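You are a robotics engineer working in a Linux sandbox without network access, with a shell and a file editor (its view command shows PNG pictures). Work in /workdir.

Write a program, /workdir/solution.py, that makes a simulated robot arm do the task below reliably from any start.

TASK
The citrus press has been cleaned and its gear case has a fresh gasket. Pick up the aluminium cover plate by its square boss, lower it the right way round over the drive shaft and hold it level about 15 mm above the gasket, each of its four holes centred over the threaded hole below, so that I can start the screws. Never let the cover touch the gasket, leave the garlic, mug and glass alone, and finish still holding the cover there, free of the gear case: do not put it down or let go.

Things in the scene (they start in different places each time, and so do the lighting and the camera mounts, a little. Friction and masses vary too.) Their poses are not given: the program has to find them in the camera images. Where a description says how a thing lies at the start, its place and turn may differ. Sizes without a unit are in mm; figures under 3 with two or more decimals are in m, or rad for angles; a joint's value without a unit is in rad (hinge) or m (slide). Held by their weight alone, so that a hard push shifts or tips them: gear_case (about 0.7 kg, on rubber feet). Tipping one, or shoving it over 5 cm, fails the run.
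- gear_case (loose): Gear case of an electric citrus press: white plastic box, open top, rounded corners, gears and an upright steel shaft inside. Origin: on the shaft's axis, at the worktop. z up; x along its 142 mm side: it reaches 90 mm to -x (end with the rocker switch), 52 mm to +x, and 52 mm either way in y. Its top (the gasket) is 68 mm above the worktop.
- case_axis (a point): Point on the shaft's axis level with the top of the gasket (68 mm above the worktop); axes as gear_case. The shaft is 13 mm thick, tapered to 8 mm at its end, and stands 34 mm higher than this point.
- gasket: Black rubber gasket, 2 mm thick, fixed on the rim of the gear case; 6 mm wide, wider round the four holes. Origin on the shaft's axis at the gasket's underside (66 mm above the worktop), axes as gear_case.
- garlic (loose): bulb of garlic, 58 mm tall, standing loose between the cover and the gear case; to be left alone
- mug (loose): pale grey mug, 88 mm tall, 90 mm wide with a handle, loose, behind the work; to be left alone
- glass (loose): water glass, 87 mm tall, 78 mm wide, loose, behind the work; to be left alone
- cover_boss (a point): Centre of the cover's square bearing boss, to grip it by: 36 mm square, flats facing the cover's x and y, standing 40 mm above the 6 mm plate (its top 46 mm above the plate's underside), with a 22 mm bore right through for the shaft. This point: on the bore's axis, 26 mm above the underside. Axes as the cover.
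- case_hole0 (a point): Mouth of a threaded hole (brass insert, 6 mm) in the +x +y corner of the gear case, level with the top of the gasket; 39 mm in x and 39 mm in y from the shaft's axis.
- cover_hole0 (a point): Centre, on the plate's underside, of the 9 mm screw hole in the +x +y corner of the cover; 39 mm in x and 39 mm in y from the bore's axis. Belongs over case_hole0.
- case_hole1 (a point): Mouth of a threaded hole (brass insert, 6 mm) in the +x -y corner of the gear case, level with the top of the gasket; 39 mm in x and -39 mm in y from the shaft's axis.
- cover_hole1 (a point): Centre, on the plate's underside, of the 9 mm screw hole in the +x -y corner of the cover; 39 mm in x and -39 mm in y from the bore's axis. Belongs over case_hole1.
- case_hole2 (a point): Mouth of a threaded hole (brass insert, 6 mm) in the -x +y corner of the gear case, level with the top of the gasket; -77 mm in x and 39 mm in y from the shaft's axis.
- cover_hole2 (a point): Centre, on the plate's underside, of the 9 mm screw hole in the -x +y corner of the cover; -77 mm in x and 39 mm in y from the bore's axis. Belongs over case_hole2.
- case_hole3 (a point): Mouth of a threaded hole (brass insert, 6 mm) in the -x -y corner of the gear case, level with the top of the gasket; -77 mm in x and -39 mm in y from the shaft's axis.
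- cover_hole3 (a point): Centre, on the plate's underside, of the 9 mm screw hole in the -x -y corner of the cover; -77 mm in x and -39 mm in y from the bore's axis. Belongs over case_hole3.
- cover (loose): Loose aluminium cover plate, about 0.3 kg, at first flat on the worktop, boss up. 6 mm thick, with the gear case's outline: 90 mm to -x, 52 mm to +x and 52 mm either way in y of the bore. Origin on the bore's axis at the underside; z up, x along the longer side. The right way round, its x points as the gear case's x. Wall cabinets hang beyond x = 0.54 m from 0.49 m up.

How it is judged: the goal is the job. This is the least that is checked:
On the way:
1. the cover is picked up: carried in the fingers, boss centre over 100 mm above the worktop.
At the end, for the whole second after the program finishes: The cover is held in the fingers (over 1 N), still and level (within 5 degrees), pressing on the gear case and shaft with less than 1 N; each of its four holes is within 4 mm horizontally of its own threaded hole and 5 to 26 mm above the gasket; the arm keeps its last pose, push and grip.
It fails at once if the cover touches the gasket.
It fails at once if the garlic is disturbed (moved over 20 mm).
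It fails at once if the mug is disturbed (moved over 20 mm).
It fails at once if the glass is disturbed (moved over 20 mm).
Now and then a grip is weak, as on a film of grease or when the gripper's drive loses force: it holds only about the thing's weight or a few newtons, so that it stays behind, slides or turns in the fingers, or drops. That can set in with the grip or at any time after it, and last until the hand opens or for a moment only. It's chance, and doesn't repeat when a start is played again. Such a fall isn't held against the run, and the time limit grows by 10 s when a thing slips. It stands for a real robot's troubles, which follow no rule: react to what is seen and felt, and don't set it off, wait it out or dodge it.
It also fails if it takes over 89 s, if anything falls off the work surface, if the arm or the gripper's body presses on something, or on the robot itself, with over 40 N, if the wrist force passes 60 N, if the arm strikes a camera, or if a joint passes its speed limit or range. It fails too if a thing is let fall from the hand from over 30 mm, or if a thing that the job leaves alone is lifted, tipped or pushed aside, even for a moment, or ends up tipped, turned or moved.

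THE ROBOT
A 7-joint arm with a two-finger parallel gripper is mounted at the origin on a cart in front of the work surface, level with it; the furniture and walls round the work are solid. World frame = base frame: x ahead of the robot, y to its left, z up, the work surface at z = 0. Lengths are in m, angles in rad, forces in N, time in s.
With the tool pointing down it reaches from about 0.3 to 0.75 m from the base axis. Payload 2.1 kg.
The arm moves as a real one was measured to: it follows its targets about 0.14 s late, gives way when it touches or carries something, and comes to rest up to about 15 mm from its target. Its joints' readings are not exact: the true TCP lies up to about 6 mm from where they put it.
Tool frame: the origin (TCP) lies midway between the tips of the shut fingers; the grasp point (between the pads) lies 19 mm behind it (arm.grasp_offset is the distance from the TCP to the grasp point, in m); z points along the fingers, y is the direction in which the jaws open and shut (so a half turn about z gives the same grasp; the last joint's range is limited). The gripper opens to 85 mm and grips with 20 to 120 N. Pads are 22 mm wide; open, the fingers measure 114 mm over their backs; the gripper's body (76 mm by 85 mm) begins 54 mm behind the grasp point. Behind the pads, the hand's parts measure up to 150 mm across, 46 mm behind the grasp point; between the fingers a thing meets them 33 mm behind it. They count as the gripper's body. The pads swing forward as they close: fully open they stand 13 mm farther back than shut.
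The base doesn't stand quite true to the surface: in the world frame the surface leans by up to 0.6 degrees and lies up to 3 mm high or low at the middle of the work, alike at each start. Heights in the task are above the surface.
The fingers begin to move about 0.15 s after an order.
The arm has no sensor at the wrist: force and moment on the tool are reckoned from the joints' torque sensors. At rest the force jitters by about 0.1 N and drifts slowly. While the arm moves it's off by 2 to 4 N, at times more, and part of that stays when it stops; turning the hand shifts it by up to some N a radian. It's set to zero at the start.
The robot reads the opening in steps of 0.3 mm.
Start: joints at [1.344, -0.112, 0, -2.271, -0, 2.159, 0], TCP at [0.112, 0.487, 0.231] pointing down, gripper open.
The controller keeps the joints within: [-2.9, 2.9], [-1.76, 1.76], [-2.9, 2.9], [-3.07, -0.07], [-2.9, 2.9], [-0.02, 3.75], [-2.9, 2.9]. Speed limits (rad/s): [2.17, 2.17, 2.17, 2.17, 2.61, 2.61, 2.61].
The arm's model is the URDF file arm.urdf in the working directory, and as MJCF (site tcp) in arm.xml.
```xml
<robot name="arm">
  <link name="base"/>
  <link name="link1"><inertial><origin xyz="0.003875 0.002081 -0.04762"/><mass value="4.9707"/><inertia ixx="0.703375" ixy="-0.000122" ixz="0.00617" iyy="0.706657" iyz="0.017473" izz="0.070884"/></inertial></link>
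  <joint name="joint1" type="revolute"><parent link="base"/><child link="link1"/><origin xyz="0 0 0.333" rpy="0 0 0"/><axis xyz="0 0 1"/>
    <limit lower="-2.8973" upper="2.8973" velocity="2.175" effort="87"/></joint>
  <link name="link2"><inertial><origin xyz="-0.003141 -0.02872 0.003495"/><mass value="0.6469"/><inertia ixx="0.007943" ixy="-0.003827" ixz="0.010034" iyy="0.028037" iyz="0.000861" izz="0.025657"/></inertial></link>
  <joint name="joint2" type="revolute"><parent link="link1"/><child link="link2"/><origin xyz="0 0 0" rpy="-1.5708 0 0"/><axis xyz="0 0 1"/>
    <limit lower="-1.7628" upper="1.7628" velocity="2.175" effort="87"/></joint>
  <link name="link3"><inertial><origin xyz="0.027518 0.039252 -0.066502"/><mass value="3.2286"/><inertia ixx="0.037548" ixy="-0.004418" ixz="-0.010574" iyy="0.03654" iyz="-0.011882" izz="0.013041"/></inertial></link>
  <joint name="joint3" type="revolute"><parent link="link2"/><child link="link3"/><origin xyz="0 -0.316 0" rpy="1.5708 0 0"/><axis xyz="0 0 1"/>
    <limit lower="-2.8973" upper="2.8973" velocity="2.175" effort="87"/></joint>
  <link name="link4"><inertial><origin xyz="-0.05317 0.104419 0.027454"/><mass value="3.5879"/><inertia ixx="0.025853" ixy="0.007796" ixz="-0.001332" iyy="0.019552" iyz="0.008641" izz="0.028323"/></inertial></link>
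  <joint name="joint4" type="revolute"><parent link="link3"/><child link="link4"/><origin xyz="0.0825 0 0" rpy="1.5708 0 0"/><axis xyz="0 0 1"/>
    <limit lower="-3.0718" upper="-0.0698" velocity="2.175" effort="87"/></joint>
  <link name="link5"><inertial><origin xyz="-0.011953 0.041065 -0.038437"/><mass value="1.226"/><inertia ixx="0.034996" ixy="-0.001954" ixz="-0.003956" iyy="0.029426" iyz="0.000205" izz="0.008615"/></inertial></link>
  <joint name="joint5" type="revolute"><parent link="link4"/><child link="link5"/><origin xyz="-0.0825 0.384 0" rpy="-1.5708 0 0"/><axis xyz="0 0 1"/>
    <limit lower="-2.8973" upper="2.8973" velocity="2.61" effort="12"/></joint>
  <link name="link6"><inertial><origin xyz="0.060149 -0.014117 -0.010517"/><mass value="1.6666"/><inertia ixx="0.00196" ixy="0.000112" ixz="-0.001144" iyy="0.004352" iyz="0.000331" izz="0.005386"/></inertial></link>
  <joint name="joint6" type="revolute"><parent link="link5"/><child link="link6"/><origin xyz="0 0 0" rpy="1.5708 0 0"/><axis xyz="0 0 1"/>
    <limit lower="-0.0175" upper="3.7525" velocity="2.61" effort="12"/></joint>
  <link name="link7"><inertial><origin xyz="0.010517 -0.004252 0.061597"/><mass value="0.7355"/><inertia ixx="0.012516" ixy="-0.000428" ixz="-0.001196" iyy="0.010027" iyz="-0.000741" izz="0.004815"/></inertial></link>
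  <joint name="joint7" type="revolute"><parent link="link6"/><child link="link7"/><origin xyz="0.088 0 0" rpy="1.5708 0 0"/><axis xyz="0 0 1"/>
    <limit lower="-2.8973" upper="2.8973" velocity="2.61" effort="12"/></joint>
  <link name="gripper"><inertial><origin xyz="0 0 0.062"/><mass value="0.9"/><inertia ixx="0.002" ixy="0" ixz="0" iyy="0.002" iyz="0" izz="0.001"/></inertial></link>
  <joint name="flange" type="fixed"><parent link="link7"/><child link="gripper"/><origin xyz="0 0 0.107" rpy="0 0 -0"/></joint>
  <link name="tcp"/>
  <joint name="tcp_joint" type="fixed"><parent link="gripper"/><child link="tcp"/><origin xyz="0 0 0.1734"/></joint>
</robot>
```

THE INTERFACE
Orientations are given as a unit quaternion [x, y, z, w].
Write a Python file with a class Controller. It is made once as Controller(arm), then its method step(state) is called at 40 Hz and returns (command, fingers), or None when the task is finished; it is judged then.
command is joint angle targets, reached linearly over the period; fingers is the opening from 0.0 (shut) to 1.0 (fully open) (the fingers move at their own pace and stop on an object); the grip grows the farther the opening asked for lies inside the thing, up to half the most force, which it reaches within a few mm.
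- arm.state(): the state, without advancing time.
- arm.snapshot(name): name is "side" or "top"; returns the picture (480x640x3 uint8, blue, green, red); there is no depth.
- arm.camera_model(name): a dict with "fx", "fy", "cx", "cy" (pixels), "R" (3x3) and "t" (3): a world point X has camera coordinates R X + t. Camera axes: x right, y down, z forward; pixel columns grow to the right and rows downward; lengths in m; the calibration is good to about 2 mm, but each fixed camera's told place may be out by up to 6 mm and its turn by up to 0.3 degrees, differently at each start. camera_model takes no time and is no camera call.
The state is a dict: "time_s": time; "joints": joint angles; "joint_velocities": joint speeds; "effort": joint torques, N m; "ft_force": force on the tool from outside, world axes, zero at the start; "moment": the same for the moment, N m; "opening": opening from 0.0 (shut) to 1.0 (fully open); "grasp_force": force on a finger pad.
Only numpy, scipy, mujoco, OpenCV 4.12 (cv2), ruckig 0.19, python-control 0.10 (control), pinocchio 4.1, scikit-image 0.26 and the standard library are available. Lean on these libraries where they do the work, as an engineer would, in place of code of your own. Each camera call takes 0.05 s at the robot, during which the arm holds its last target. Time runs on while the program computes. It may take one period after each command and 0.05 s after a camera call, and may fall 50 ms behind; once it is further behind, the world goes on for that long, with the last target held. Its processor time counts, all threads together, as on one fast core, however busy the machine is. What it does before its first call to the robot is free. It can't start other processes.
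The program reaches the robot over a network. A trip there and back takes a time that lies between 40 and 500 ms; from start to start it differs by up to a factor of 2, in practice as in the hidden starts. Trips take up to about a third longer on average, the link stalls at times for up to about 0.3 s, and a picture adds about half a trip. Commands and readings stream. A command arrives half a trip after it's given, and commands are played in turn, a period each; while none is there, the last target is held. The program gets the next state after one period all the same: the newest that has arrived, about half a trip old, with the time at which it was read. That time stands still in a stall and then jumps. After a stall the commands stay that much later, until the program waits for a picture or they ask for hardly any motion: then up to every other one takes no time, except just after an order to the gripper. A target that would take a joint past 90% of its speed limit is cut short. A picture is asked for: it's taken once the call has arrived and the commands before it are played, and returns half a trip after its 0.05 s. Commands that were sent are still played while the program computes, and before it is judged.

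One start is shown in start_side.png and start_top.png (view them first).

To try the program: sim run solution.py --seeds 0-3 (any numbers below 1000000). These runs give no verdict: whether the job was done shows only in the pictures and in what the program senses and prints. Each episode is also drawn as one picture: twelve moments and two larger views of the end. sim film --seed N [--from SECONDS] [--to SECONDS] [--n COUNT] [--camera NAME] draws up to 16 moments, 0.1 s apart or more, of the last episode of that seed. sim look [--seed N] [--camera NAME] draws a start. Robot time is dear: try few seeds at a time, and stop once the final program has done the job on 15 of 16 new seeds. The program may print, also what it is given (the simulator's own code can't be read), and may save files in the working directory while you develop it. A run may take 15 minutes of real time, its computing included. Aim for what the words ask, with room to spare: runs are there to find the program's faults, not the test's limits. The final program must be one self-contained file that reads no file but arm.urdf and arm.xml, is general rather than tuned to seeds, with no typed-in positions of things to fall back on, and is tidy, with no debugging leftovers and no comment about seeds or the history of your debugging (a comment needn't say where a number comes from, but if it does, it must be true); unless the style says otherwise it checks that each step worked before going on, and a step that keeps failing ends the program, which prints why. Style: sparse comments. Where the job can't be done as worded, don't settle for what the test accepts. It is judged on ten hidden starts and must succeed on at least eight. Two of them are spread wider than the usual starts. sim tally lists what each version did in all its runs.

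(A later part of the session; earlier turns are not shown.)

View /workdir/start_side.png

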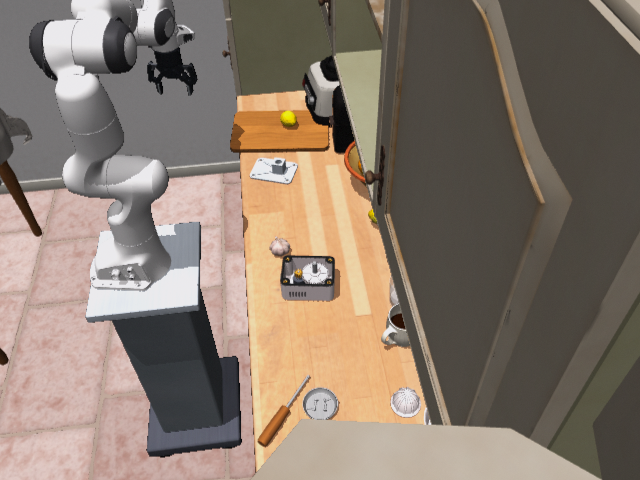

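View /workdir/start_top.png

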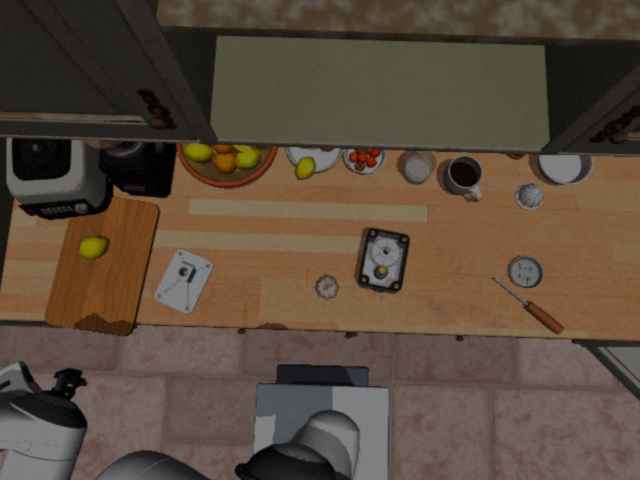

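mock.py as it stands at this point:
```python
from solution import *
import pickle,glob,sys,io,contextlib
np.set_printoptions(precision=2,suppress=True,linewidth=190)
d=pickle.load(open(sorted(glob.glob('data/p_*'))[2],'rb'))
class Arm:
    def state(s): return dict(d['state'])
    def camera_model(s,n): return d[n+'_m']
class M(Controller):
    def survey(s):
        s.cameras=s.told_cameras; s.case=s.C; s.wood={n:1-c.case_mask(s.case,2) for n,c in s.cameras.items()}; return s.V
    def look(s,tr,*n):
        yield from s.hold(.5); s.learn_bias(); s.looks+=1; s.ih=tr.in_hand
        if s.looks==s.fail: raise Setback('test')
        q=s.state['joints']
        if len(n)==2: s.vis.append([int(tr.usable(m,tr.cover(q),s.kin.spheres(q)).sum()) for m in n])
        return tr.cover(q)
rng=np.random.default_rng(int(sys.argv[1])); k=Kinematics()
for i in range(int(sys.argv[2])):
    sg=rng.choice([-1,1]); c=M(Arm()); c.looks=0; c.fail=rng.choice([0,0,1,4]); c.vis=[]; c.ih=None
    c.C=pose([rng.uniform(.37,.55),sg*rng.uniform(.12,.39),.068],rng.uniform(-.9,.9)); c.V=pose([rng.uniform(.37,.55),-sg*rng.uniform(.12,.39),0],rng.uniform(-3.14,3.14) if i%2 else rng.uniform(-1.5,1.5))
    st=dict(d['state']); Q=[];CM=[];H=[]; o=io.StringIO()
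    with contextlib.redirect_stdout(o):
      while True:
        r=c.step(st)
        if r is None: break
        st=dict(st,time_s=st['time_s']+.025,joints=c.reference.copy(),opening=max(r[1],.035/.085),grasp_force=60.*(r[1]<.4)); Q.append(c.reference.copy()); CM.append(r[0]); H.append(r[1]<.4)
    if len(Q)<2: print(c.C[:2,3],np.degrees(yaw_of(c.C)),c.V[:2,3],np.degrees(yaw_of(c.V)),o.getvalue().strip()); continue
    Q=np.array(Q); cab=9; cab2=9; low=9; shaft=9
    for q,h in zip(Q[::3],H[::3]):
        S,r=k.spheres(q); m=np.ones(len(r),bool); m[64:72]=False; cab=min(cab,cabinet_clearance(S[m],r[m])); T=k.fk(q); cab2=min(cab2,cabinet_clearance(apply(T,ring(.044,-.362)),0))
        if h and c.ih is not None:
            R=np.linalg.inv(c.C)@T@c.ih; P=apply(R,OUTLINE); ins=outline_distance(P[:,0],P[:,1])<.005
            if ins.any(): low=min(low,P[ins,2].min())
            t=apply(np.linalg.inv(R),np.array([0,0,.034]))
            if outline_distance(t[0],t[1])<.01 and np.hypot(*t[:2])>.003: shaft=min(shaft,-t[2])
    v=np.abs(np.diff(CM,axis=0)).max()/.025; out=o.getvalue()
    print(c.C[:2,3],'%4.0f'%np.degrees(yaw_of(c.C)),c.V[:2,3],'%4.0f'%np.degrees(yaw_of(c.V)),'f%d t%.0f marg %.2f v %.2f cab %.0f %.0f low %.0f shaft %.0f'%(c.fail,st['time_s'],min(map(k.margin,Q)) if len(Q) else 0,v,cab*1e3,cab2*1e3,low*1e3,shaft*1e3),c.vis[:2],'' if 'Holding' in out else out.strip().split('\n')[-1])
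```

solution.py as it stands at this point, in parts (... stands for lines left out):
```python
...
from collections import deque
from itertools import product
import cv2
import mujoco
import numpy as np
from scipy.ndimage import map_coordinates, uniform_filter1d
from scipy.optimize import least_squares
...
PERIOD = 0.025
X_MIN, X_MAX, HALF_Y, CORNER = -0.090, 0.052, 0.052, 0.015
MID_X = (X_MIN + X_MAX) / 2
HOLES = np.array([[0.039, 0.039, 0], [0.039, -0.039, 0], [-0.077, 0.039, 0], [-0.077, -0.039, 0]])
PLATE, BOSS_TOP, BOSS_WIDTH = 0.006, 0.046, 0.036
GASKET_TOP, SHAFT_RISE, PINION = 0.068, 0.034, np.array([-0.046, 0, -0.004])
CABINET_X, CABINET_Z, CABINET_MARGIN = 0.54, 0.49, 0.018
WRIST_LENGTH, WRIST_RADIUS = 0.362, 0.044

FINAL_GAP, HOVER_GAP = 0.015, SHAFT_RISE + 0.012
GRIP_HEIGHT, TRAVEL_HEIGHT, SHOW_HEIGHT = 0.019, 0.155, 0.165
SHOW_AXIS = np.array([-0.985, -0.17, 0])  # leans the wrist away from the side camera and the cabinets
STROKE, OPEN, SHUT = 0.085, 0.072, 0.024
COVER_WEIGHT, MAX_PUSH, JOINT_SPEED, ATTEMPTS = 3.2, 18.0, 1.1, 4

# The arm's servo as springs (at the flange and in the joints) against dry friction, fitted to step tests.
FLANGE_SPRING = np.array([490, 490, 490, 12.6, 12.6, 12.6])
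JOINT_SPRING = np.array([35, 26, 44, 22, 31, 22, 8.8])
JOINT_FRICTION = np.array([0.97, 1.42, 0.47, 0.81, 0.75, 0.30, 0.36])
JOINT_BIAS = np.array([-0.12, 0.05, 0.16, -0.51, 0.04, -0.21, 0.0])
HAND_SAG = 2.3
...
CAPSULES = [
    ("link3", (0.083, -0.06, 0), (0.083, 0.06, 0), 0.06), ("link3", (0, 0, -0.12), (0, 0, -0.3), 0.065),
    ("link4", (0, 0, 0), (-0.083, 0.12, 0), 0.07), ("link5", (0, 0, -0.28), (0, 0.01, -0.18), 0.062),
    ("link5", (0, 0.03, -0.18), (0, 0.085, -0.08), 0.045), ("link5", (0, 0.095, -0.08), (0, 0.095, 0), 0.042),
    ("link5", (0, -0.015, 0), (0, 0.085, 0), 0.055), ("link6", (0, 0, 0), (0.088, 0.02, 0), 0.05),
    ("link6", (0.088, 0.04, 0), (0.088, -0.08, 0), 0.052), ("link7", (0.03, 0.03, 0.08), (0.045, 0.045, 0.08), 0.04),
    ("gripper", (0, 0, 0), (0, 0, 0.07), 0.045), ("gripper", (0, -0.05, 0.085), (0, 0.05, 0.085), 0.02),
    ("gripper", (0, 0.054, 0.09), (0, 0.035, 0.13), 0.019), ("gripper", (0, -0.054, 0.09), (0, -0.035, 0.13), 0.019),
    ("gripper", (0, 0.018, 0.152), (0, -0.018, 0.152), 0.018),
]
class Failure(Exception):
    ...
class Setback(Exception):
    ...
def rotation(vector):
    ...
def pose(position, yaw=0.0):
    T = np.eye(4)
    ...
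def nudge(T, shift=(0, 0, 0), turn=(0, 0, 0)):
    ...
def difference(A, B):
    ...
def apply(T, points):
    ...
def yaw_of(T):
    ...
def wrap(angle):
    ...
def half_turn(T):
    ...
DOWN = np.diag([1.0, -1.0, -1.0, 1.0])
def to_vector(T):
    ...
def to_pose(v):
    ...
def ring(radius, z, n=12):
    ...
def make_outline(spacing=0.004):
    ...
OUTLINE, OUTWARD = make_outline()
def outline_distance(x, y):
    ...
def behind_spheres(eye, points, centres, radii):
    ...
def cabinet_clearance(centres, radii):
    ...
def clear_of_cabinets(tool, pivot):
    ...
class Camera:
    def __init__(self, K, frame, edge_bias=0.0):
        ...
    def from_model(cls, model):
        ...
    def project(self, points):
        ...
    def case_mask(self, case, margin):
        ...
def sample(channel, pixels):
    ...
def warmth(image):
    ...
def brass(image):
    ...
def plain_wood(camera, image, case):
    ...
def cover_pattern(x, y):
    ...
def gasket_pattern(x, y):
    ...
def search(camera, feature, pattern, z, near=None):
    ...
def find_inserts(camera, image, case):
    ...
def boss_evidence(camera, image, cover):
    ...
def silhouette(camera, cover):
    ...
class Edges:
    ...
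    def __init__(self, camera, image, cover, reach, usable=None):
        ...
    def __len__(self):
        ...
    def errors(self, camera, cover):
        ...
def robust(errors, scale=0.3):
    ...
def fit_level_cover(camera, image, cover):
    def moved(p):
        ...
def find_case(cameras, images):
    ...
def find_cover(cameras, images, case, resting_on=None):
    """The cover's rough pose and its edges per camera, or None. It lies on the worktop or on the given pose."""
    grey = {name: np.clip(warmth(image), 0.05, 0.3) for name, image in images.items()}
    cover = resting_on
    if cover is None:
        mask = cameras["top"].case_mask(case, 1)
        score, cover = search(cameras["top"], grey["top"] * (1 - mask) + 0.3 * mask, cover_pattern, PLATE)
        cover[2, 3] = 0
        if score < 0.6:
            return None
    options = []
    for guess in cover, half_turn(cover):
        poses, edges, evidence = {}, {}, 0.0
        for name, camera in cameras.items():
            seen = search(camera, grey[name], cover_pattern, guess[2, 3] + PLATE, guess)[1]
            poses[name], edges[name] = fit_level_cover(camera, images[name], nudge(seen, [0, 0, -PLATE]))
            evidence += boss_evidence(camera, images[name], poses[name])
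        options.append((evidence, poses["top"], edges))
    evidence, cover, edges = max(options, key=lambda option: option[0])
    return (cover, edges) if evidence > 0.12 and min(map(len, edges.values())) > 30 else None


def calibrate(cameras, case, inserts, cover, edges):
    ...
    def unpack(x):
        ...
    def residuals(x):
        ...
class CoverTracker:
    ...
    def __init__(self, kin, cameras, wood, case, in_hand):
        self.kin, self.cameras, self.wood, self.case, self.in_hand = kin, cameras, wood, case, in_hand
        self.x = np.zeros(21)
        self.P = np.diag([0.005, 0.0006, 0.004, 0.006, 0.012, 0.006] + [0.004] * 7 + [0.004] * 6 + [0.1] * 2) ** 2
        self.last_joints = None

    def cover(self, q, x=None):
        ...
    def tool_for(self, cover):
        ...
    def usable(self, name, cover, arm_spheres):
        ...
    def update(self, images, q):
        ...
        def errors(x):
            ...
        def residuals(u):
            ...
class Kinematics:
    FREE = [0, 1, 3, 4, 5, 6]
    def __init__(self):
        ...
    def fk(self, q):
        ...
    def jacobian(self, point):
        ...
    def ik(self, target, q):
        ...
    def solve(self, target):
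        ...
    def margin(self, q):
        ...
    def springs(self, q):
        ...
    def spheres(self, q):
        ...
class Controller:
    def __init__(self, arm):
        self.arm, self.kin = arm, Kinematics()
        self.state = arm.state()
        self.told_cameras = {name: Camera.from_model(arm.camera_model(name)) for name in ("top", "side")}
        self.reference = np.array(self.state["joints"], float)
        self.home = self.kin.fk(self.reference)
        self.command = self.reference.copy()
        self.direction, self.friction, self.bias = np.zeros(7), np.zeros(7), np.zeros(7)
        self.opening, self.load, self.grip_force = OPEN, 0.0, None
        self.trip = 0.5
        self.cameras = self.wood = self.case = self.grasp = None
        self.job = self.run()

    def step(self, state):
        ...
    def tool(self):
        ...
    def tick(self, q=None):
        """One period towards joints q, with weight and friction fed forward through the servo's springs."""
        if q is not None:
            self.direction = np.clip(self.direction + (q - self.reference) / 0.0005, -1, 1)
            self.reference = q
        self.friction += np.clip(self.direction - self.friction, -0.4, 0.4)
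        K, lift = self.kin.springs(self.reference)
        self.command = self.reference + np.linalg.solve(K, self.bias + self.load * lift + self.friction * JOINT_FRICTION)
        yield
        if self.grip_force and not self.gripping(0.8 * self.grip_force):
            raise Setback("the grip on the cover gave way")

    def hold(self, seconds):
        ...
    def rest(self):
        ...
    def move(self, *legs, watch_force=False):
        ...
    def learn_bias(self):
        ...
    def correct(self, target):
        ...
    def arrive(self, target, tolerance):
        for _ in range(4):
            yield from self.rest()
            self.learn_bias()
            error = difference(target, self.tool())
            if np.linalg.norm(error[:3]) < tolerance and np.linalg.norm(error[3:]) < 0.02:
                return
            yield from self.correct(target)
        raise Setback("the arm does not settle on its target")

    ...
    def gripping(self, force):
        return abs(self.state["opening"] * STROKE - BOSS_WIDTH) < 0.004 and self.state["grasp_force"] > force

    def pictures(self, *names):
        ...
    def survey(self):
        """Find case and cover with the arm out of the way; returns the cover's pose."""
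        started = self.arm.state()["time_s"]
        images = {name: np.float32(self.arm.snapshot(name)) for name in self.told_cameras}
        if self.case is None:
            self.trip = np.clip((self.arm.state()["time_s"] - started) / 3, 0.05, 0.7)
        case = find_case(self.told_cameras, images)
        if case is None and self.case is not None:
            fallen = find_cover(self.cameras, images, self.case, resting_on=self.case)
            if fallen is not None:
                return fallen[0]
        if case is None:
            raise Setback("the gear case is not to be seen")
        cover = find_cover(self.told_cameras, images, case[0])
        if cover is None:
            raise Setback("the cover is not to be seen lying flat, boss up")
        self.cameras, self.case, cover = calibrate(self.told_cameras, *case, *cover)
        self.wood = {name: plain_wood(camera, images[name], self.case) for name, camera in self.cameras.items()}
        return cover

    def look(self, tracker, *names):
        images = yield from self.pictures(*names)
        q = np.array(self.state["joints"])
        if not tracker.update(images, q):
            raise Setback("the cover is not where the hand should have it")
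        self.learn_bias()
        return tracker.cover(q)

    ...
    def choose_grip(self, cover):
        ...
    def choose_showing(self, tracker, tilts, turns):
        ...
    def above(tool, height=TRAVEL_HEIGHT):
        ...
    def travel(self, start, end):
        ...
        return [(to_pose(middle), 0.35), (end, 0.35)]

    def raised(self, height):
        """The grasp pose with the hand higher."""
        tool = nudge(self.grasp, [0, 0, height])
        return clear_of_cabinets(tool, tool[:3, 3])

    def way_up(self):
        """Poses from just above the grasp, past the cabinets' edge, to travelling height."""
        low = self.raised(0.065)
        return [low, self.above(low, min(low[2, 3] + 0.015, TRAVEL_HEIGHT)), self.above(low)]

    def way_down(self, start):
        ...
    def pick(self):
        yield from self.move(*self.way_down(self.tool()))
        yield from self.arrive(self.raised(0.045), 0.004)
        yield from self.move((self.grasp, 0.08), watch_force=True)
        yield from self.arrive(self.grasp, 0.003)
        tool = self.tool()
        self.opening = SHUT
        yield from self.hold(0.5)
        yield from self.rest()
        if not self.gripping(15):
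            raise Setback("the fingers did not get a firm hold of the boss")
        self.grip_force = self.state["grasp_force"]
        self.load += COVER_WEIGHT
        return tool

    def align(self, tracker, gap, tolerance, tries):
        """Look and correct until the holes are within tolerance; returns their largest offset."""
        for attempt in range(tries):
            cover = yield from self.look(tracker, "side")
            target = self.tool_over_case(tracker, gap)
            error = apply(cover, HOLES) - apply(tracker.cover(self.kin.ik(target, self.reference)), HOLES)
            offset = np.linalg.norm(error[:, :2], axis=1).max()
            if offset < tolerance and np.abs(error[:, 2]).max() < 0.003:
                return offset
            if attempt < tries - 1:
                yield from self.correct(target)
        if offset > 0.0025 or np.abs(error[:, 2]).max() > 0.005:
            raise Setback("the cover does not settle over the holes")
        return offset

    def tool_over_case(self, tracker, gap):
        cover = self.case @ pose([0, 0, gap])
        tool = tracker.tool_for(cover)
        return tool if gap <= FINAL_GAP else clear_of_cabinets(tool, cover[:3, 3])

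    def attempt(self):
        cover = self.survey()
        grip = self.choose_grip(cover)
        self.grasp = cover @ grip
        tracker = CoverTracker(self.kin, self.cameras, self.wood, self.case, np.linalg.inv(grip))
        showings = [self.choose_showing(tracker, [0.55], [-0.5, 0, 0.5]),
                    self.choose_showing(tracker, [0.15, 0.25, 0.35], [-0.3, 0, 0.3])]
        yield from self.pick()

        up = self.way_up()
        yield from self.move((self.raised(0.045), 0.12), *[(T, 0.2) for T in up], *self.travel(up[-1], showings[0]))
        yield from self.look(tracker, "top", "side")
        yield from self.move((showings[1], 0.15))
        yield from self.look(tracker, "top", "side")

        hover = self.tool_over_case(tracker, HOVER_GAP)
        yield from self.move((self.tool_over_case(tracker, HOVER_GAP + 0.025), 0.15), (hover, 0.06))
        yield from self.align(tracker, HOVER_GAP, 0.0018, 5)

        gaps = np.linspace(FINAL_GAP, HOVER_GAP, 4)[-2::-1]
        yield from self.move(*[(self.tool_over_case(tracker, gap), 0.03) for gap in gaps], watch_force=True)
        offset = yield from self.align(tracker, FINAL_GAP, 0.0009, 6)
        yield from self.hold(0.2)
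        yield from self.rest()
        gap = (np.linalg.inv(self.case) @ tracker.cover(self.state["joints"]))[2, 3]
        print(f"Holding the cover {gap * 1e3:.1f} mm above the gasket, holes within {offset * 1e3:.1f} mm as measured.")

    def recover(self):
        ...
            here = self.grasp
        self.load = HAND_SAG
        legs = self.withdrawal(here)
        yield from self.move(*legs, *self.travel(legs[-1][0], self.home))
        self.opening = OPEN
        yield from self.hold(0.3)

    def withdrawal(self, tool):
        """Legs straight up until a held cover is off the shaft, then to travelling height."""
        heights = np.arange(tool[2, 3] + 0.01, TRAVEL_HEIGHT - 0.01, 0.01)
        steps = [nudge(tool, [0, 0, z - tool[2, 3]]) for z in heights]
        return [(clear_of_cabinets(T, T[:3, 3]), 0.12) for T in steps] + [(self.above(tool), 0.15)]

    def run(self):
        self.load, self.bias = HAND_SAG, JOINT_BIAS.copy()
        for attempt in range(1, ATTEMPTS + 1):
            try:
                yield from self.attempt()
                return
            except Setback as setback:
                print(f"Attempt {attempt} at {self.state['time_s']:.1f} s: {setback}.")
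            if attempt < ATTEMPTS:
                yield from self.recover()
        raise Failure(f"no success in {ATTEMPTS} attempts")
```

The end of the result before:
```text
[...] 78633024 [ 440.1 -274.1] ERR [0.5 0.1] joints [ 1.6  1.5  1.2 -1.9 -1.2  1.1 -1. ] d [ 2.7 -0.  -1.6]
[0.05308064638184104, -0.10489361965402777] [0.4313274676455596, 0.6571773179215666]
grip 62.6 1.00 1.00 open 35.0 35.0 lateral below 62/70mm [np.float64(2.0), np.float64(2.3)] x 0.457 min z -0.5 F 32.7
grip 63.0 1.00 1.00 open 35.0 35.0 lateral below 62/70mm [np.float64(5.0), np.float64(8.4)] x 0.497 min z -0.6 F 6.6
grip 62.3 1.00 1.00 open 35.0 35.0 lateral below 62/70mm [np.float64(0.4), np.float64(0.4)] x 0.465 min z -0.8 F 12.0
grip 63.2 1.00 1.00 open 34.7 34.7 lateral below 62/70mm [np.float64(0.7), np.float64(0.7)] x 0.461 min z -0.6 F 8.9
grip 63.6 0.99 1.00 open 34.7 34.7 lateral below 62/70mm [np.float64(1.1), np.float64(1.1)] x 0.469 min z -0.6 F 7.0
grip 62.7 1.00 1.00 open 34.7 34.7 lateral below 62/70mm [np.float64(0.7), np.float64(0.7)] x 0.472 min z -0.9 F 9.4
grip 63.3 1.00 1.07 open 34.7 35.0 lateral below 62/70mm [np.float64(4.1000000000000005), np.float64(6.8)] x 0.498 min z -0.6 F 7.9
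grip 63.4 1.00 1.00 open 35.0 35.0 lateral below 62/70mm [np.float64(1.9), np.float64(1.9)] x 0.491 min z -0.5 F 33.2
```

```bash
cd /workdir; python - <<'E'
s=open('solution.py').read()
def rep(a,b):
    global s
    assert s.count(a)==1,a
    s=s.replace(a,b)
rep("[0.005, 0.0006, 0.004, 0.006, 0.012, 0.006]","[0.005, 0.0008, 0.004, 0.01, 0.014, 0.01]")
rep("""        if self.grip_force and not self.gripping(0.8 * self.grip_force):
""","""        if self.least_grip is not None and not self.gripping(self.least_grip):
""")
rep("self.opening, self.load, self.grip_force = OPEN, 0.0, None","self.opening, self.load, self.least_grip = OPEN, HAND_SAG, None")
rep("np.zeros(7), np.zeros(7), np.zeros(7)","np.zeros(7), np.zeros(7), JOINT_BIAS.copy()")
rep("        self.load, self.bias = HAND_SAG, JOINT_BIAS.copy()\n","")
rep("""        tool = self.tool()
        self.opening = SHUT
        yield from self.hold(0.5)
        yield from self.rest()
        if not self.gripping(15):
            raise Setback("the fingers did not get a firm hold of the boss")
        self.grip_force = self.state["grasp_force"]
        self.load += COVER_WEIGHT
        return tool
""","""        for self.opening in np.linspace(OPEN, SHUT, 32):
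            yield from self.tick()
        yield from self.hold(0.2)
        yield from self.rest()
        if not self.gripping(FIRM_GRIP):
            raise Setback("the fingers did not get a firm hold of the boss")
        self.least_grip = 0.85 * self.state["grasp_force"]
        self.load += COVER_WEIGHT
""".replace("for self.opening in np.linspace(OPEN, SHUT, 32):\n","for opening in np.linspace(OPEN, SHUT, 32):\n            self.opening = opening\n"))
rep("COVER_WEIGHT, MAX_PUSH, JOINT_SPEED, ATTEMPTS = 3.2, 18.0, 1.1, 4","COVER_WEIGHT, FIRM_GRIP, MAX_PUSH = 3.2, 35.0, 18.0\nJOINT_SPEED, ATTEMPTS = 1.1, 4")
a=s.index("    def align("); b=s.index("    def attempt(")
s=s[:a]+'''    def tool_over_case(self, tracker, gap):
        cover = self.case @ pose([0, 0, gap])
        tool = tracker.tool_for(cover)
        return tool if gap <= FINAL_GAP else clear_of_cabinets(tool, cover[:3, 3])

    def misplacement(self, tracker, target):
        """How far the cover's holes are from where the target puts them: at most, sideways and in height."""
        wanted = tracker.cover(self.kin.ik(target, self.reference))
        error = apply(tracker.cover(self.state["joints"]), HOLES) - apply(wanted, HOLES)
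        return np.linalg.norm(error[:, :2], axis=1).max(), np.abs(error[:, 2]).max()

    def align(self, tracker, gap, tolerance):
        """Look and correct until the holes are in place; the tolerance doubles if the joints keep sticking."""
        for limit in tolerance * np.array([1, 1, 1, 1.5, 1.5, 2, 2]):
            yield from self.look(tracker, "side")
            target = self.tool_over_case(tracker, gap)
            sideways, height = self.misplacement(tracker, target)
            if sideways < limit and height < 0.003:
                return target
            yield from self.correct(target)
        raise Setback("the cover does not settle over the holes")

'''+s[b:]
rep("        self.learn_bias()\n        return tracker.cover(q)\n","        self.learn_bias()\n")
rep("HOVER_GAP, 0.0018, 5)","HOVER_GAP, 0.0016)")
a=s.index("        offset = yield from self.align"); b=s.index("    def run(")
s=s[:a]+'''        target = yield from self.align(tracker, FINAL_GAP, 0.0009)
        yield from self.rest()
        sideways, height = self.misplacement(tracker, target)
        if sideways > 0.0025 or height > 0.005:
            raise Setback("the arm does not stay in place")
        gap = (np.linalg.inv(self.case) @ tracker.cover(self.state["joints"]))[2, 3]
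        print(f"Holding the cover {gap * 1e3:.1f} mm above the gasket, holes within {sideways * 1e3:.1f} mm as measured.")

    def halt(self):
        self.least_grip = None
        yield from self.rest()
        self.reference, self.direction = np.array(self.state["joints"], float), np.zeros(7)

    def put_back(self):
        """Return a cover that is still in the fingers to where it lay."""
        here = self.tool()
        legs = [(self.raised(-0.002), 0.06)]
        if np.linalg.norm(here[:3, 3] - self.grasp[:3, 3]) > 0.07:
            legs = self.withdrawal(here) + self.way_down(self.above(here)) + legs
        self.least_grip = 0.0
        try:
            yield from self.move(*legs)
        except Setback:
            print("The cover slid out on the way back.")
        yield from self.halt()

    def recover(self):
        """Put the cover down if it is held, let go, and clear the cameras' view."""
        yield from self.halt()
        if self.gripping(0.0):
            yield from self.put_back()
        self.opening, self.load = OPEN, HAND_SAG
        yield from self.hold(0.6)
        legs = self.withdrawal(self.tool())
        yield from self.move(*legs, *self.travel(legs[-1][0], self.home))
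        yield from self.hold(0.3)

'''+s[b:]
rep("""    def way_up(self):""",'''    def withdrawal(self, tool):
        """Legs straight up until a held cover is off the shaft, then to travelling height."""
        steps = [nudge(tool, [0, 0, dz]) for dz in np.arange(0.01, TRAVEL_HEIGHT - 0.01 - tool[2, 3], 0.01)]
        return [(clear_of_cabinets(T, T[:3, 3]), 0.12) for T in steps] + [(self.above(tool), 0.15)]

    def way_up(self):''')
rep("            if attempt < ATTEMPTS:\n","            if attempt < ATTEMPTS and self.grasp is not None:\n")
rep("""            seen = search(camera, grey[name], cover_pattern, guess[2, 3] + PLATE, guess)[1]
            poses[name], edges[name] = fit_level_cover(camera, images[name], nudge(seen, [0, 0, -PLATE]))
""","""            seen = guess
            if resting_on is None:
                seen = nudge(search(camera, grey[name], cover_pattern, PLATE, guess)[1], [0, 0, -PLATE])
            poses[name], edges[name] = fit_level_cover(camera, images[name], seen)
""")
rep("min(map(len, edges.values())) > 30","min(map(len, edges.values())) > 20")
rep("""        if case is None and self.case is not None:
            fallen = find_cover(self.cameras, images, self.case, resting_on=self.case)
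            if fallen is not None:
                return fallen[0]
        if case is None:
            raise Setback("the gear case is not to be seen")
        cover = find_cover(self.told_cameras, images, case[0])
        if cover is None:
            raise Setback("the cover is not to be seen lying flat, boss up")
""","""        cover = case and find_cover(self.told_cameras, images, case[0])
        if cover is None:
            fallen = self.cameras and find_cover(self.cameras, images, self.case, resting_on=self.case)
            if fallen:
                print("The cover has fallen onto the gear case: the gasket should be checked.")
                return fallen[0]
            raise Setback("the cover is not to be seen lying flat, boss up" if case else "the gear case is not to be seen")
""")
rep("        cover = self.survey()\n","        self.grasp = None\n        cover = self.survey()\n")
open('solution.py','w').write(s)
E
sed -i 's/yield from s.hold(.5); s.learn_bias(); s.looks/yield from s.hold(.5); s.learn_bias(); s.looks/' mock.py; python mock.py 1 24 | cut -c1-150
cat > t11.py <<'E'
# composite: cover pasted onto the case, to exercise the fallen-cover path
from solution import *
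import pickle,glob
np.set_printoptions(precision=1,suppress=True)
for f in sorted(glob.glob('data/p_*'))[:8]:
    d=pickle.load(open(f,'rb')); told={n:Camera.from_model(d[n+'_m']) for n in ('top','side')}; ims={n:np.float32(d[n][0]) for n in told}
    ca=find_case(told,ims); cams,case,cover=calibrate(told,*ca,*find_cover(told,ims,ca[0])); T=case@pose([.002,-.002,0],.03); out={}
    for n,c in cams.items():
        im=ims[n].copy()
        body=np.vstack([OUTLINE,OUTLINE+[0,0,PLATE],ring(.026,.046)]); m=cv2.dilate(cv2.fillConvexPoly(np.zeros((480,640),np.uint8),cv2.convexHull(np.int32(c.project(apply(cover,body)))),1),np.ones((5,5)))
        im=np.float32(cv2.inpaint(np.uint8(im),m,3,cv2.INPAINT_TELEA))
        for P in (OUTLINE+[0,0,PLATE],ring(.019,.046,24)):
            a,b=c.project(apply(cover,P)),c.project(apply(T,P)); H=cv2.findHomography(a,b)[0]; w=cv2.warpPerspective(ims[n],H,(640,480))
            al=cv2.fillConvexPoly(np.zeros((480,640),np.uint8),np.int32(b*16),255,cv2.LINE_AA,4)[...,None]/255.; im=np.float32(im*(1-al)+w*al)
        out[n]=im
    c2=find_case(told,out); c3=c2 and find_cover(told,out,c2[0]); r=find_cover(cams,out,case,resting_on=case)
    print(c2 is not None,c3 is not None,r and difference(r[0],T)*1e3, 'empty case mistaken for a cover:',find_cover(cams,ims,case,resting_on=case) is not None)
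E
python t11.py
```

```text
[ 0.54 -0.16]   46 [0.43 0.23]   56 f1 t37 marg 0.58 v 1.10 cab 14 16 low 12 shaft 18 [[68, 94], [39, 89]] 
[ 0.47 -0.13]   26 [0.47 0.21]  104 f0 t18 marg 0.58 v 1.10 cab 28 27 low 15 shaft 32 [[63, 93], [53, 91]] 
[ 0.45 -0.16]  -10 [0.41 0.19]   43 f0 t18 marg 0.50 v 1.10 cab 44 45 low 15 shaft 34 [[52, 94], [45, 90]] 
[ 0.46 -0.38]   48 [0.5  0.27]  -80 f0 t19 marg 0.54 v 1.10 cab 32 25 low 15 shaft 32 [[52, 94], [27, 91]] 
[0.54 0.26]  -40 [ 0.48 -0.33]   19 f0 t20 marg 0.38 v 1.12 cab 10 16 low 11 shaft 17 [[62, 84], [47, 66]] 
[0.38 0.26]   -4 [ 0.38 -0.29]  127 f4 t53 marg 0.39 v 1.13 cab 77 78 low 15 shaft 21 [[65, 94], [53, 61]] 
[ 0.42 -0.35]    1 [0.46 0.32]  -61 f1 t39 marg 0.41 v 1.10 cab 38 34 low 15 shaft 32 [[59, 94], [35, 88]] 
[0.49 0.33]  -32 [ 0.51 -0.17] -151 f4 t48 marg 0.46 v 1.11 cab 16 13 low 15 shaft 20 [[63, 89], [48, 68]] 
[ 0.53 -0.36]   -3 [0.42 0.12]   25 f4 t44 marg 0.45 v 1.10 cab 16 12 low 14 shaft 22 [[59, 93], [44, 90]] 
[ 0.52 -0.2 ]  -29 [0.49 0.34]  167 f1 t41 marg 0.58 v 1.10 cab 16 17 low 15 shaft 31 [[45, 93], [44, 89]] 
[0.46 0.36]   -8 [ 0.48 -0.13]   30 f0 t19 marg 0.45 v 1.11 cab 29 26 low 15 shaft 36 [[54, 93], [46, 72]] 
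[ 0.52 -0.36]   17 [0.41 0.33] -104 f4 t53 marg 0.52 v 1.13 cab 16 14 low 15 shaft 21 [[56, 93], [35, 90]] 
[0.38 0.34]  -35 [ 0.44 -0.21]   33 f4 t49 marg 0.31 v 1.12 cab 60 58 low 15 shaft 19 [[58, 86], [48, 66]] 
[0.44 0.12]  -24 [ 0.45 -0.15]   48 f0 t19 marg 0.43 v 1.12 cab 51 51 low 15 shaft 39 [[67, 72], [50, 60]] 
[0.5 0.3]   -7 [ 0.53 -0.29]   53 f0 t20 marg 0.45 v 1.11 cab 15 18 low 15 shaft 34 [[63, 94], [56, 68]] 
[ 0.47 -0.17]   51 [0.41 0.19] -154 f0 t20 marg 0.51 v 1.12 cab 29 29 low 15 shaft 33 [[59, 94], [41, 93]] 
[0.51 0.31]  -38 [ 0.44 -0.23]   28 f0 t19 marg 0.34 v 1.11 cab 14 19 low 15 shaft 37 [[63, 84], [54, 67]] 
[0.48 0.35]   23 [ 0.44 -0.24]  -48 f0 t19 marg 0.44 v 0.97 cab 19 21 low 15 shaft 36 [[51, 93], [44, 78]] 
[ 0.41 -0.2 ]  -19 [0.43 0.28]   81 f0 t18 marg 0.39 v 1.09 cab 73 70 low 15 shaft 33 [[43, 92], [43, 89]] 
[0.51 0.33]   10 [ 0.54 -0.31]    0 f4 t51 marg 0.44 v 1.06 cab 14 11 low 15 shaft 20 [[60, 93], [61, 81]] 
[0.46 0.18]  -38 [ 0.46 -0.33]  -35 f0 t19 marg 0.43 v 1.01 cab 34 35 low 15 shaft 39 [[64, 74], [51, 63]] 
[0.46 0.16]   48 [ 0.44 -0.2 ]  125 f4 t52 marg 0.43 v 1.11 cab 29 32 low 15 shaft 23 [[59, 85], [55, 64]] 
[0.5  0.17]  -11 [ 0.41 -0.35]  -19 f0 t19 marg 0.36 v 1.10 cab 18 19 low 15 shaft 33 [[60, 84], [49, 50]] 
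[0.48 0.31]    2 [ 0.43 -0.23]  159 f4 t54 marg 0.42 v 1.12 cab 17 18 low 15 shaft 18 [[54, 92], [44, 73]] 
False False [-0.2  0.5  0.   0.1  0.2 -0.2] empty case mistaken for a cover: False
False False [-0.4  0.  -0.   0.1  0.1 -1.3] empty case mistaken for a cover: False
False False [-0.2  0.5  0.   0.2  0.2 -2. ] empty case mistaken for a cover: False
False False [-0.3  0.4 -0.   0.1 -0.1 -4.3] empty case mistaken for a cover: True
False False [-0.6  0.4 -0.   0.2 -0.  -4.8] empty case mistaken for a cover: True
False False [-0.7 -0.2 -0.   0.2 -0.   0.9] empty case mistaken for a cover: True
False False [-1.   1.1 -0.   0.2  0.1 -7.7] empty case mistaken for a cover: False
False False [-0.1  0.8 -0.   0.2  0.  -5.9] empty case mistaken for a cover: True
```

```bash
cd /workdir; python - <<'E'
s=open('solution.py').read()
def rep(a,b):
    global s
    assert s.count(a)==1,a
    s=s.replace(a,b)
rep("""        cover = case and find_cover(self.told_cameras, images, case[0])
        if cover is None:
            fallen = self.cameras and find_cover(self.cameras, images, self.case, resting_on=self.case)
            if fallen:
                print("The cover has fallen onto the gear case: the gasket should be checked.")
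                return fallen[0]
            raise Setback("the cover is not to be seen lying flat, boss up" if case else "the gear case is not to be seen")
""","""        if case is None:
            fallen = self.cameras and find_cover(self.cameras, images, self.case, resting_on=self.case)
            if not fallen:
                raise Setback("the gear case is not to be seen")
            print("The cover has fallen onto the gear case: the gasket should be checked.")
            return fallen[0]
        cover = find_cover(self.told_cameras, images, case[0])
        if cover is None:
            raise Setback("the cover is not to be seen lying flat, boss up")
""")
rep("""        return abs(self.state["opening"] * STROKE - BOSS_WIDTH) < 0.004 and self.state["grasp_force"] > force
""","""        stopped = self.opening == SHUT and self.state["opening"] * STROKE > SHUT + 0.004
        return stopped and abs(self.state["grasp_force"]) >= force
""")
rep("        if not self.gripping(FIRM_GRIP):","        if not self.gripping(FIRM_GRIP) or abs(self.state[\"opening\"] * STROKE - BOSS_WIDTH) > 0.003:")
open('solution.py','w').write(s)
E
cat > f1.py <<'E'
_D=Controller
class Controller(_D):
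    n=0
    def step(s,st):
        r=super().step(st)
        if r is not None and s.least_grip and s.n<60 or 0<s.n<60:
            s.n+=1
            if s.n>12: r=(r[0],.55)
        return r
E
cat > f2.py <<'E'
_D=Controller
class Controller(_D):
    done=False
    def align(s,tr,gap,tol):
        r=yield from super().align(tr,gap,tol)
        if gap<.02 and not s.done: s.done=True; s.least_grip=100; yield from s.tick()
        return r
E
cat > f3.py <<'E'
_D=Controller
class Controller(_D):
    def choose_grip(s,c):
        G=[pose([0,0,GRIP_HEIGHT],y)@DOWN for y in (0,np.pi)]
        return max(G,key=lambda g:min(s.kin.solve(T@g)[1] for T in (c,s.case)))
E
for i in 1 2 3; do cat solution.py dbg_tail.py f$i.py > dbg$i.py; done
(sim run dbg1.py --seeds 16 > o1 &  sim run dbg2.py --seeds 17 > o2 & sim run dbg3.py --seeds 18-19 > o3; wait); cat o1 o2 o3 | grep -v '  file' | cut -c1-190
```

```text
seed 16: ran (54.32 s, 1.12 s of it while the program computed)
  peaks (forces smoothed over 0.04 s; joint_speed as a share of its limit): {'wrist_N': 3.64, 'joint_speed': 0.43}
  printed:
    t1.7 trip 0.42 case [476.1 202.8  68.4] -9 cover [ 500.  -247.3   -0.4] 24
    Attempt 1 at 10.9 s: the grip on the cover gave way.
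    The cover slid out on the way back.
    t19.5 trip 0.42 case [476.1 202.8  68.3] -9 cover [ 499.5 -248.2   -0.5] 23
    t32.9 True rel [-11.1 -70.1 134.8] [-32.   -4.8   0. ] innov [-5.4  0.2 -2.2] [-0.5  0.3  0.2] d [0.1 0.2 0.2] ['56/56 0.12', '85/85 0.11']
    t36.4 True rel [ -8.8 -61.9  95.4] [-8.6 -1.2  0.2] innov [ 0.8 -1.5  0. ] [ 0.  -0.1 -0.1] d [ 2.   0.1 -2.1] ['49/49 0.14', '45/45 0.14']
    t39.0 True rel [-0.7  0.4 46.8] [0.1 0.  0. ] innov [-0.1  0.  -0. ] [0. 0. 0.] d [ 2.   0.1 -2. ] ['38/38 0.08']
    t42.0 True rel [ 0.   0.1 15.1] [ 0.   0.  -0.1] innov [-0.  -0.  -0.1] [ 0.  0. -0.] d [ 2.1  0.1 -2. ] ['13/13 0.13']
    Holding the cover 15.1 mm above the gasket, holes within 0.4 mm as measured.
    PROBE offset x -0.2 (4.9,-4.5|-0.5,0.2) y -0.6 (5.4,-4.1|-0.8,0.8)  believed [0.  0.1] joints [ 0.9  1.9  1.1 -1.3  1.9  0.7 -0.4]
seed 16 drawn, picture: /workdir/pics/film_32_16.png
1 run
seed 17: ran (78.7 s, 0.97 s of it while the program computed)
  peaks (forces smoothed over 0.04 s; joint_speed as a share of its limit): {'wrist_N': 9.01, 'joint_speed': 0.43}
  printed:
    t1.8 trip 0.46 case [ 495.4 -190.3   67.4] -8 cover [404.9 273.3   0.5] 19
    t14.8 True rel [-30.9 118.8  99.3] [-32.3   2.9  28.2] innov [-5.8  0.6  0.6] [-0.1  0.3  0.5] d [ 0.7 -0.2 -1. ] ['47/47 0.10', '93/93 0.16']
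    t18.3 True rel [-32.5 161.7  97.2] [-14.7  -0.1  17.8] innov [-0.3 -1.3 -0.5] [-0.1 -0.1 -0.1] d [-2.  -0.1 -2.9] ['46/46 0.08', '90/90 0.12']
    t21.8 True rel [ 0.4 -0.7 46.3] [ 0.  -3.4 -0. ] innov [ 0.1 -0.2 -0.1] [-0. -0.  0.] d [-2.1 -0.1 -2.8] ['20/20 0.12']
    t24.8 True rel [-1.   0.9 15.1] [ 0.   0.1 -0.1] innov [-0.   0.1  0. ] [ 0.  0. -0.] d [-2.1 -0.1 -2.8] ['10/10 0.12']
    t26.3 True rel [-0.2  0.7 15.6] [0.  0.  0.1] innov [ 0. -0.  0.] [ 0. -0. -0.] d [-2.1 -0.1 -2.9] ['10/10 0.15']
    Attempt 1 at 26.3 s: the grip on the cover gave way.
    t37.7 trip 0.46 case [ 495.3 -190.4   67.5] -8 cover [397.8 271.2   0.4] 19
    t51.3 True rel [-31.8 119.   98.7] [-32.5   2.8  28.3] innov [-6.   0.6  0.4] [-0.3  0.1  0.5] d [-0.9  0.2 -0.9] ['47/47 0.11', '93/93 0.12']
    t54.7 True rel [-32.8 161.3  97.5] [-14.6  -2.3   0.5] innov [-1.4 -1.3 -0.5] [-0.  -0.1 -0. ] d [ 2.1 -0.  -2.6] ['44/44 0.12', '89/89 0.09']
    t58.2 True rel [ 1.6  1.3 46.2] [ 0.1 -3.5  0.2] innov [0.5 0.  0.1] [ 0.  0. -0.] d [ 2.1 -0.  -2.7] ['20/20 0.08']
    t59.7 True rel [ 0.6  1.4 46.7] [ 0.  -3.3 -0. ] innov [ 0.  0. -0.] [0. 0. 0.] d [ 2.1 -0.  -2.6] ['21/21 0.14']
    t61.4 True rel [ 0.3  0.5 46.7] [ 0.  -3.3  0.2] innov [0. 0. 0.] [ 0. -0.  0.] d [ 2.1 -0.  -2.7] ['21/21 0.11']
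    t64.5 True rel [-1.9 -0.1 15. ] [ 0.   0.1 -0.1] innov [ 0. -0. -0.] [-0. -0. -0.] d [ 2.1 -0.  -2.7] ['10/10 0.13']
    t66.1 True rel [-0.7  0.2 15.7] [ 0.  -0.   0.1] innov [-0.  0.  0.] [ 0. -0.  0.] d [ 2.1 -0.  -2.7] ['10/10 0.12']
    Holding the cover 15.7 mm above the gasket, holes within 0.8 mm as measured.
    PROBE offset x -0.6 (5.4,-4.1|0.1,-0.2) y 0.4 (4.3,-5.1|1.6,0.4)  believed [-0.7  0.2] joints [ 1.   1.   1.2 -2.7  0.1 -0.  -0.4]
seed 17 drawn, picture: /workdir/pics/film_31_17.png
1 run
seed 18: ran (35.44 s, 0.51 s of it while the program computed)
  peaks (forces smoothed over 0.04 s; joint_speed as a share of its limit): {'wrist_N': 4.86, 'joint_speed': 0.42}
  printed:
    t1.6 trip 0.39 case [456.6 240.6  68.3] -24 cover [ 484.1 -158.7   -0.9] 7
    t14.3 True rel [ -2.4 -64.3 135.1] [-32.5   2.6  28.7] innov [-2.4  6.  -1. ] [-0.1  0.2  0.9] d [-0.8 -0.1 -0.7] ['66/66 0.36', '56/56 0.16']
    t17.6 True rel [ -0.5 -55.5  96.8] [-8.6 -0.4 18.5] innov [ 0.2 -0.3 -0.4] [0.  0.  0.3] d [ 0.  0. -1.] ['50/50 0.16', '45/45 0.06']
    t20.4 True rel [-0.1  0.6 46.2] [0.1 0.  0.1] innov [0.1 0.1 0.1] [0. 0. 0.] d [-0.3 -0.  -1.1] ['34/34 0.10']
    t23.2 True rel [-0.3 -0.  15.6] [-0.   0.  -0.1] innov [-0.  -0.1 -0.1] [-0.  0. -0.] d [-0.1 -0.  -1.1] ['27/27 0.10']
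    Holding the cover 15.6 mm above the gasket, holes within 0.3 mm as measured.
    PROBE offset x -0.2 (4.9,-4.5|-0.6,-0.0) y -0.4 (5.1,-4.3|-1.2,0.2)  believed [-0.3 -0. ] joints [ 2.8  0.8  2.9 -0.1  0.   0.6 -1.8]
seed 19: ran (37.54 s, 0.7 s of it while the program computed)
  peaks (forces smoothed over 0.04 s; joint_speed as a share of its limit): {'wrist_N': 4.39, 'joint_speed': 0.43}
  printed:
    t1.9 trip 0.44 case [441.8 313.1  67.9] -25 cover [ 472.3 -245.8   -1.7] -16
    t15.3 True rel [ -1.9 -61.4 133.3] [-29.7 -12.8 -27.2] innov [-3.   9.1 -4.6] [-0.1  0.4  0.9] d [-4.4 -0.1 -0.2] ['37/37 0.19', '88/88 0.11']
    t19.3 True rel [ -1.3 -63.7 135.6] [-8.7 -0.2 18.9] innov [ 1.5  0.2 -0.6] [-0.2 -0.   0.7] d [-2.5  0.3 -0.9] ['50/50 0.22', '55/55 0.08']
    t22.2 True rel [ 0.1  0.5 46.5] [ 0.1 -0.   0. ] innov [ 0.1 -0.1 -0. ] [-0. -0.  0.] d [-2.4  0.2 -1. ] ['30/30 0.12']
    t25.1 True rel [ 0.  -0.1 15.4] [ 0.  -0.  -0.1] innov [ 0.2 -0.1 -0.1] [ 0. -0.  0.] d [-2.4  0.2 -1. ] ['14/14 0.07']
    Holding the cover 15.4 mm above the gasket, holes within 0.1 mm as measured.
    PROBE offset x 0.2 (4.3,-4.7|-0.5,0.3) y -1.3 (6.1,-3.4|-1.4,0.1)  believed [ 0.  -0.1] joints [ 3.6  1.5  3.6  0.4  0.3  1.8 -2.9]
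seed 18 drawn, picture: /workdir/pics/film_34_18.png
seed 19 drawn, picture: /workdir/pics/film_34_19.png
2 run
```

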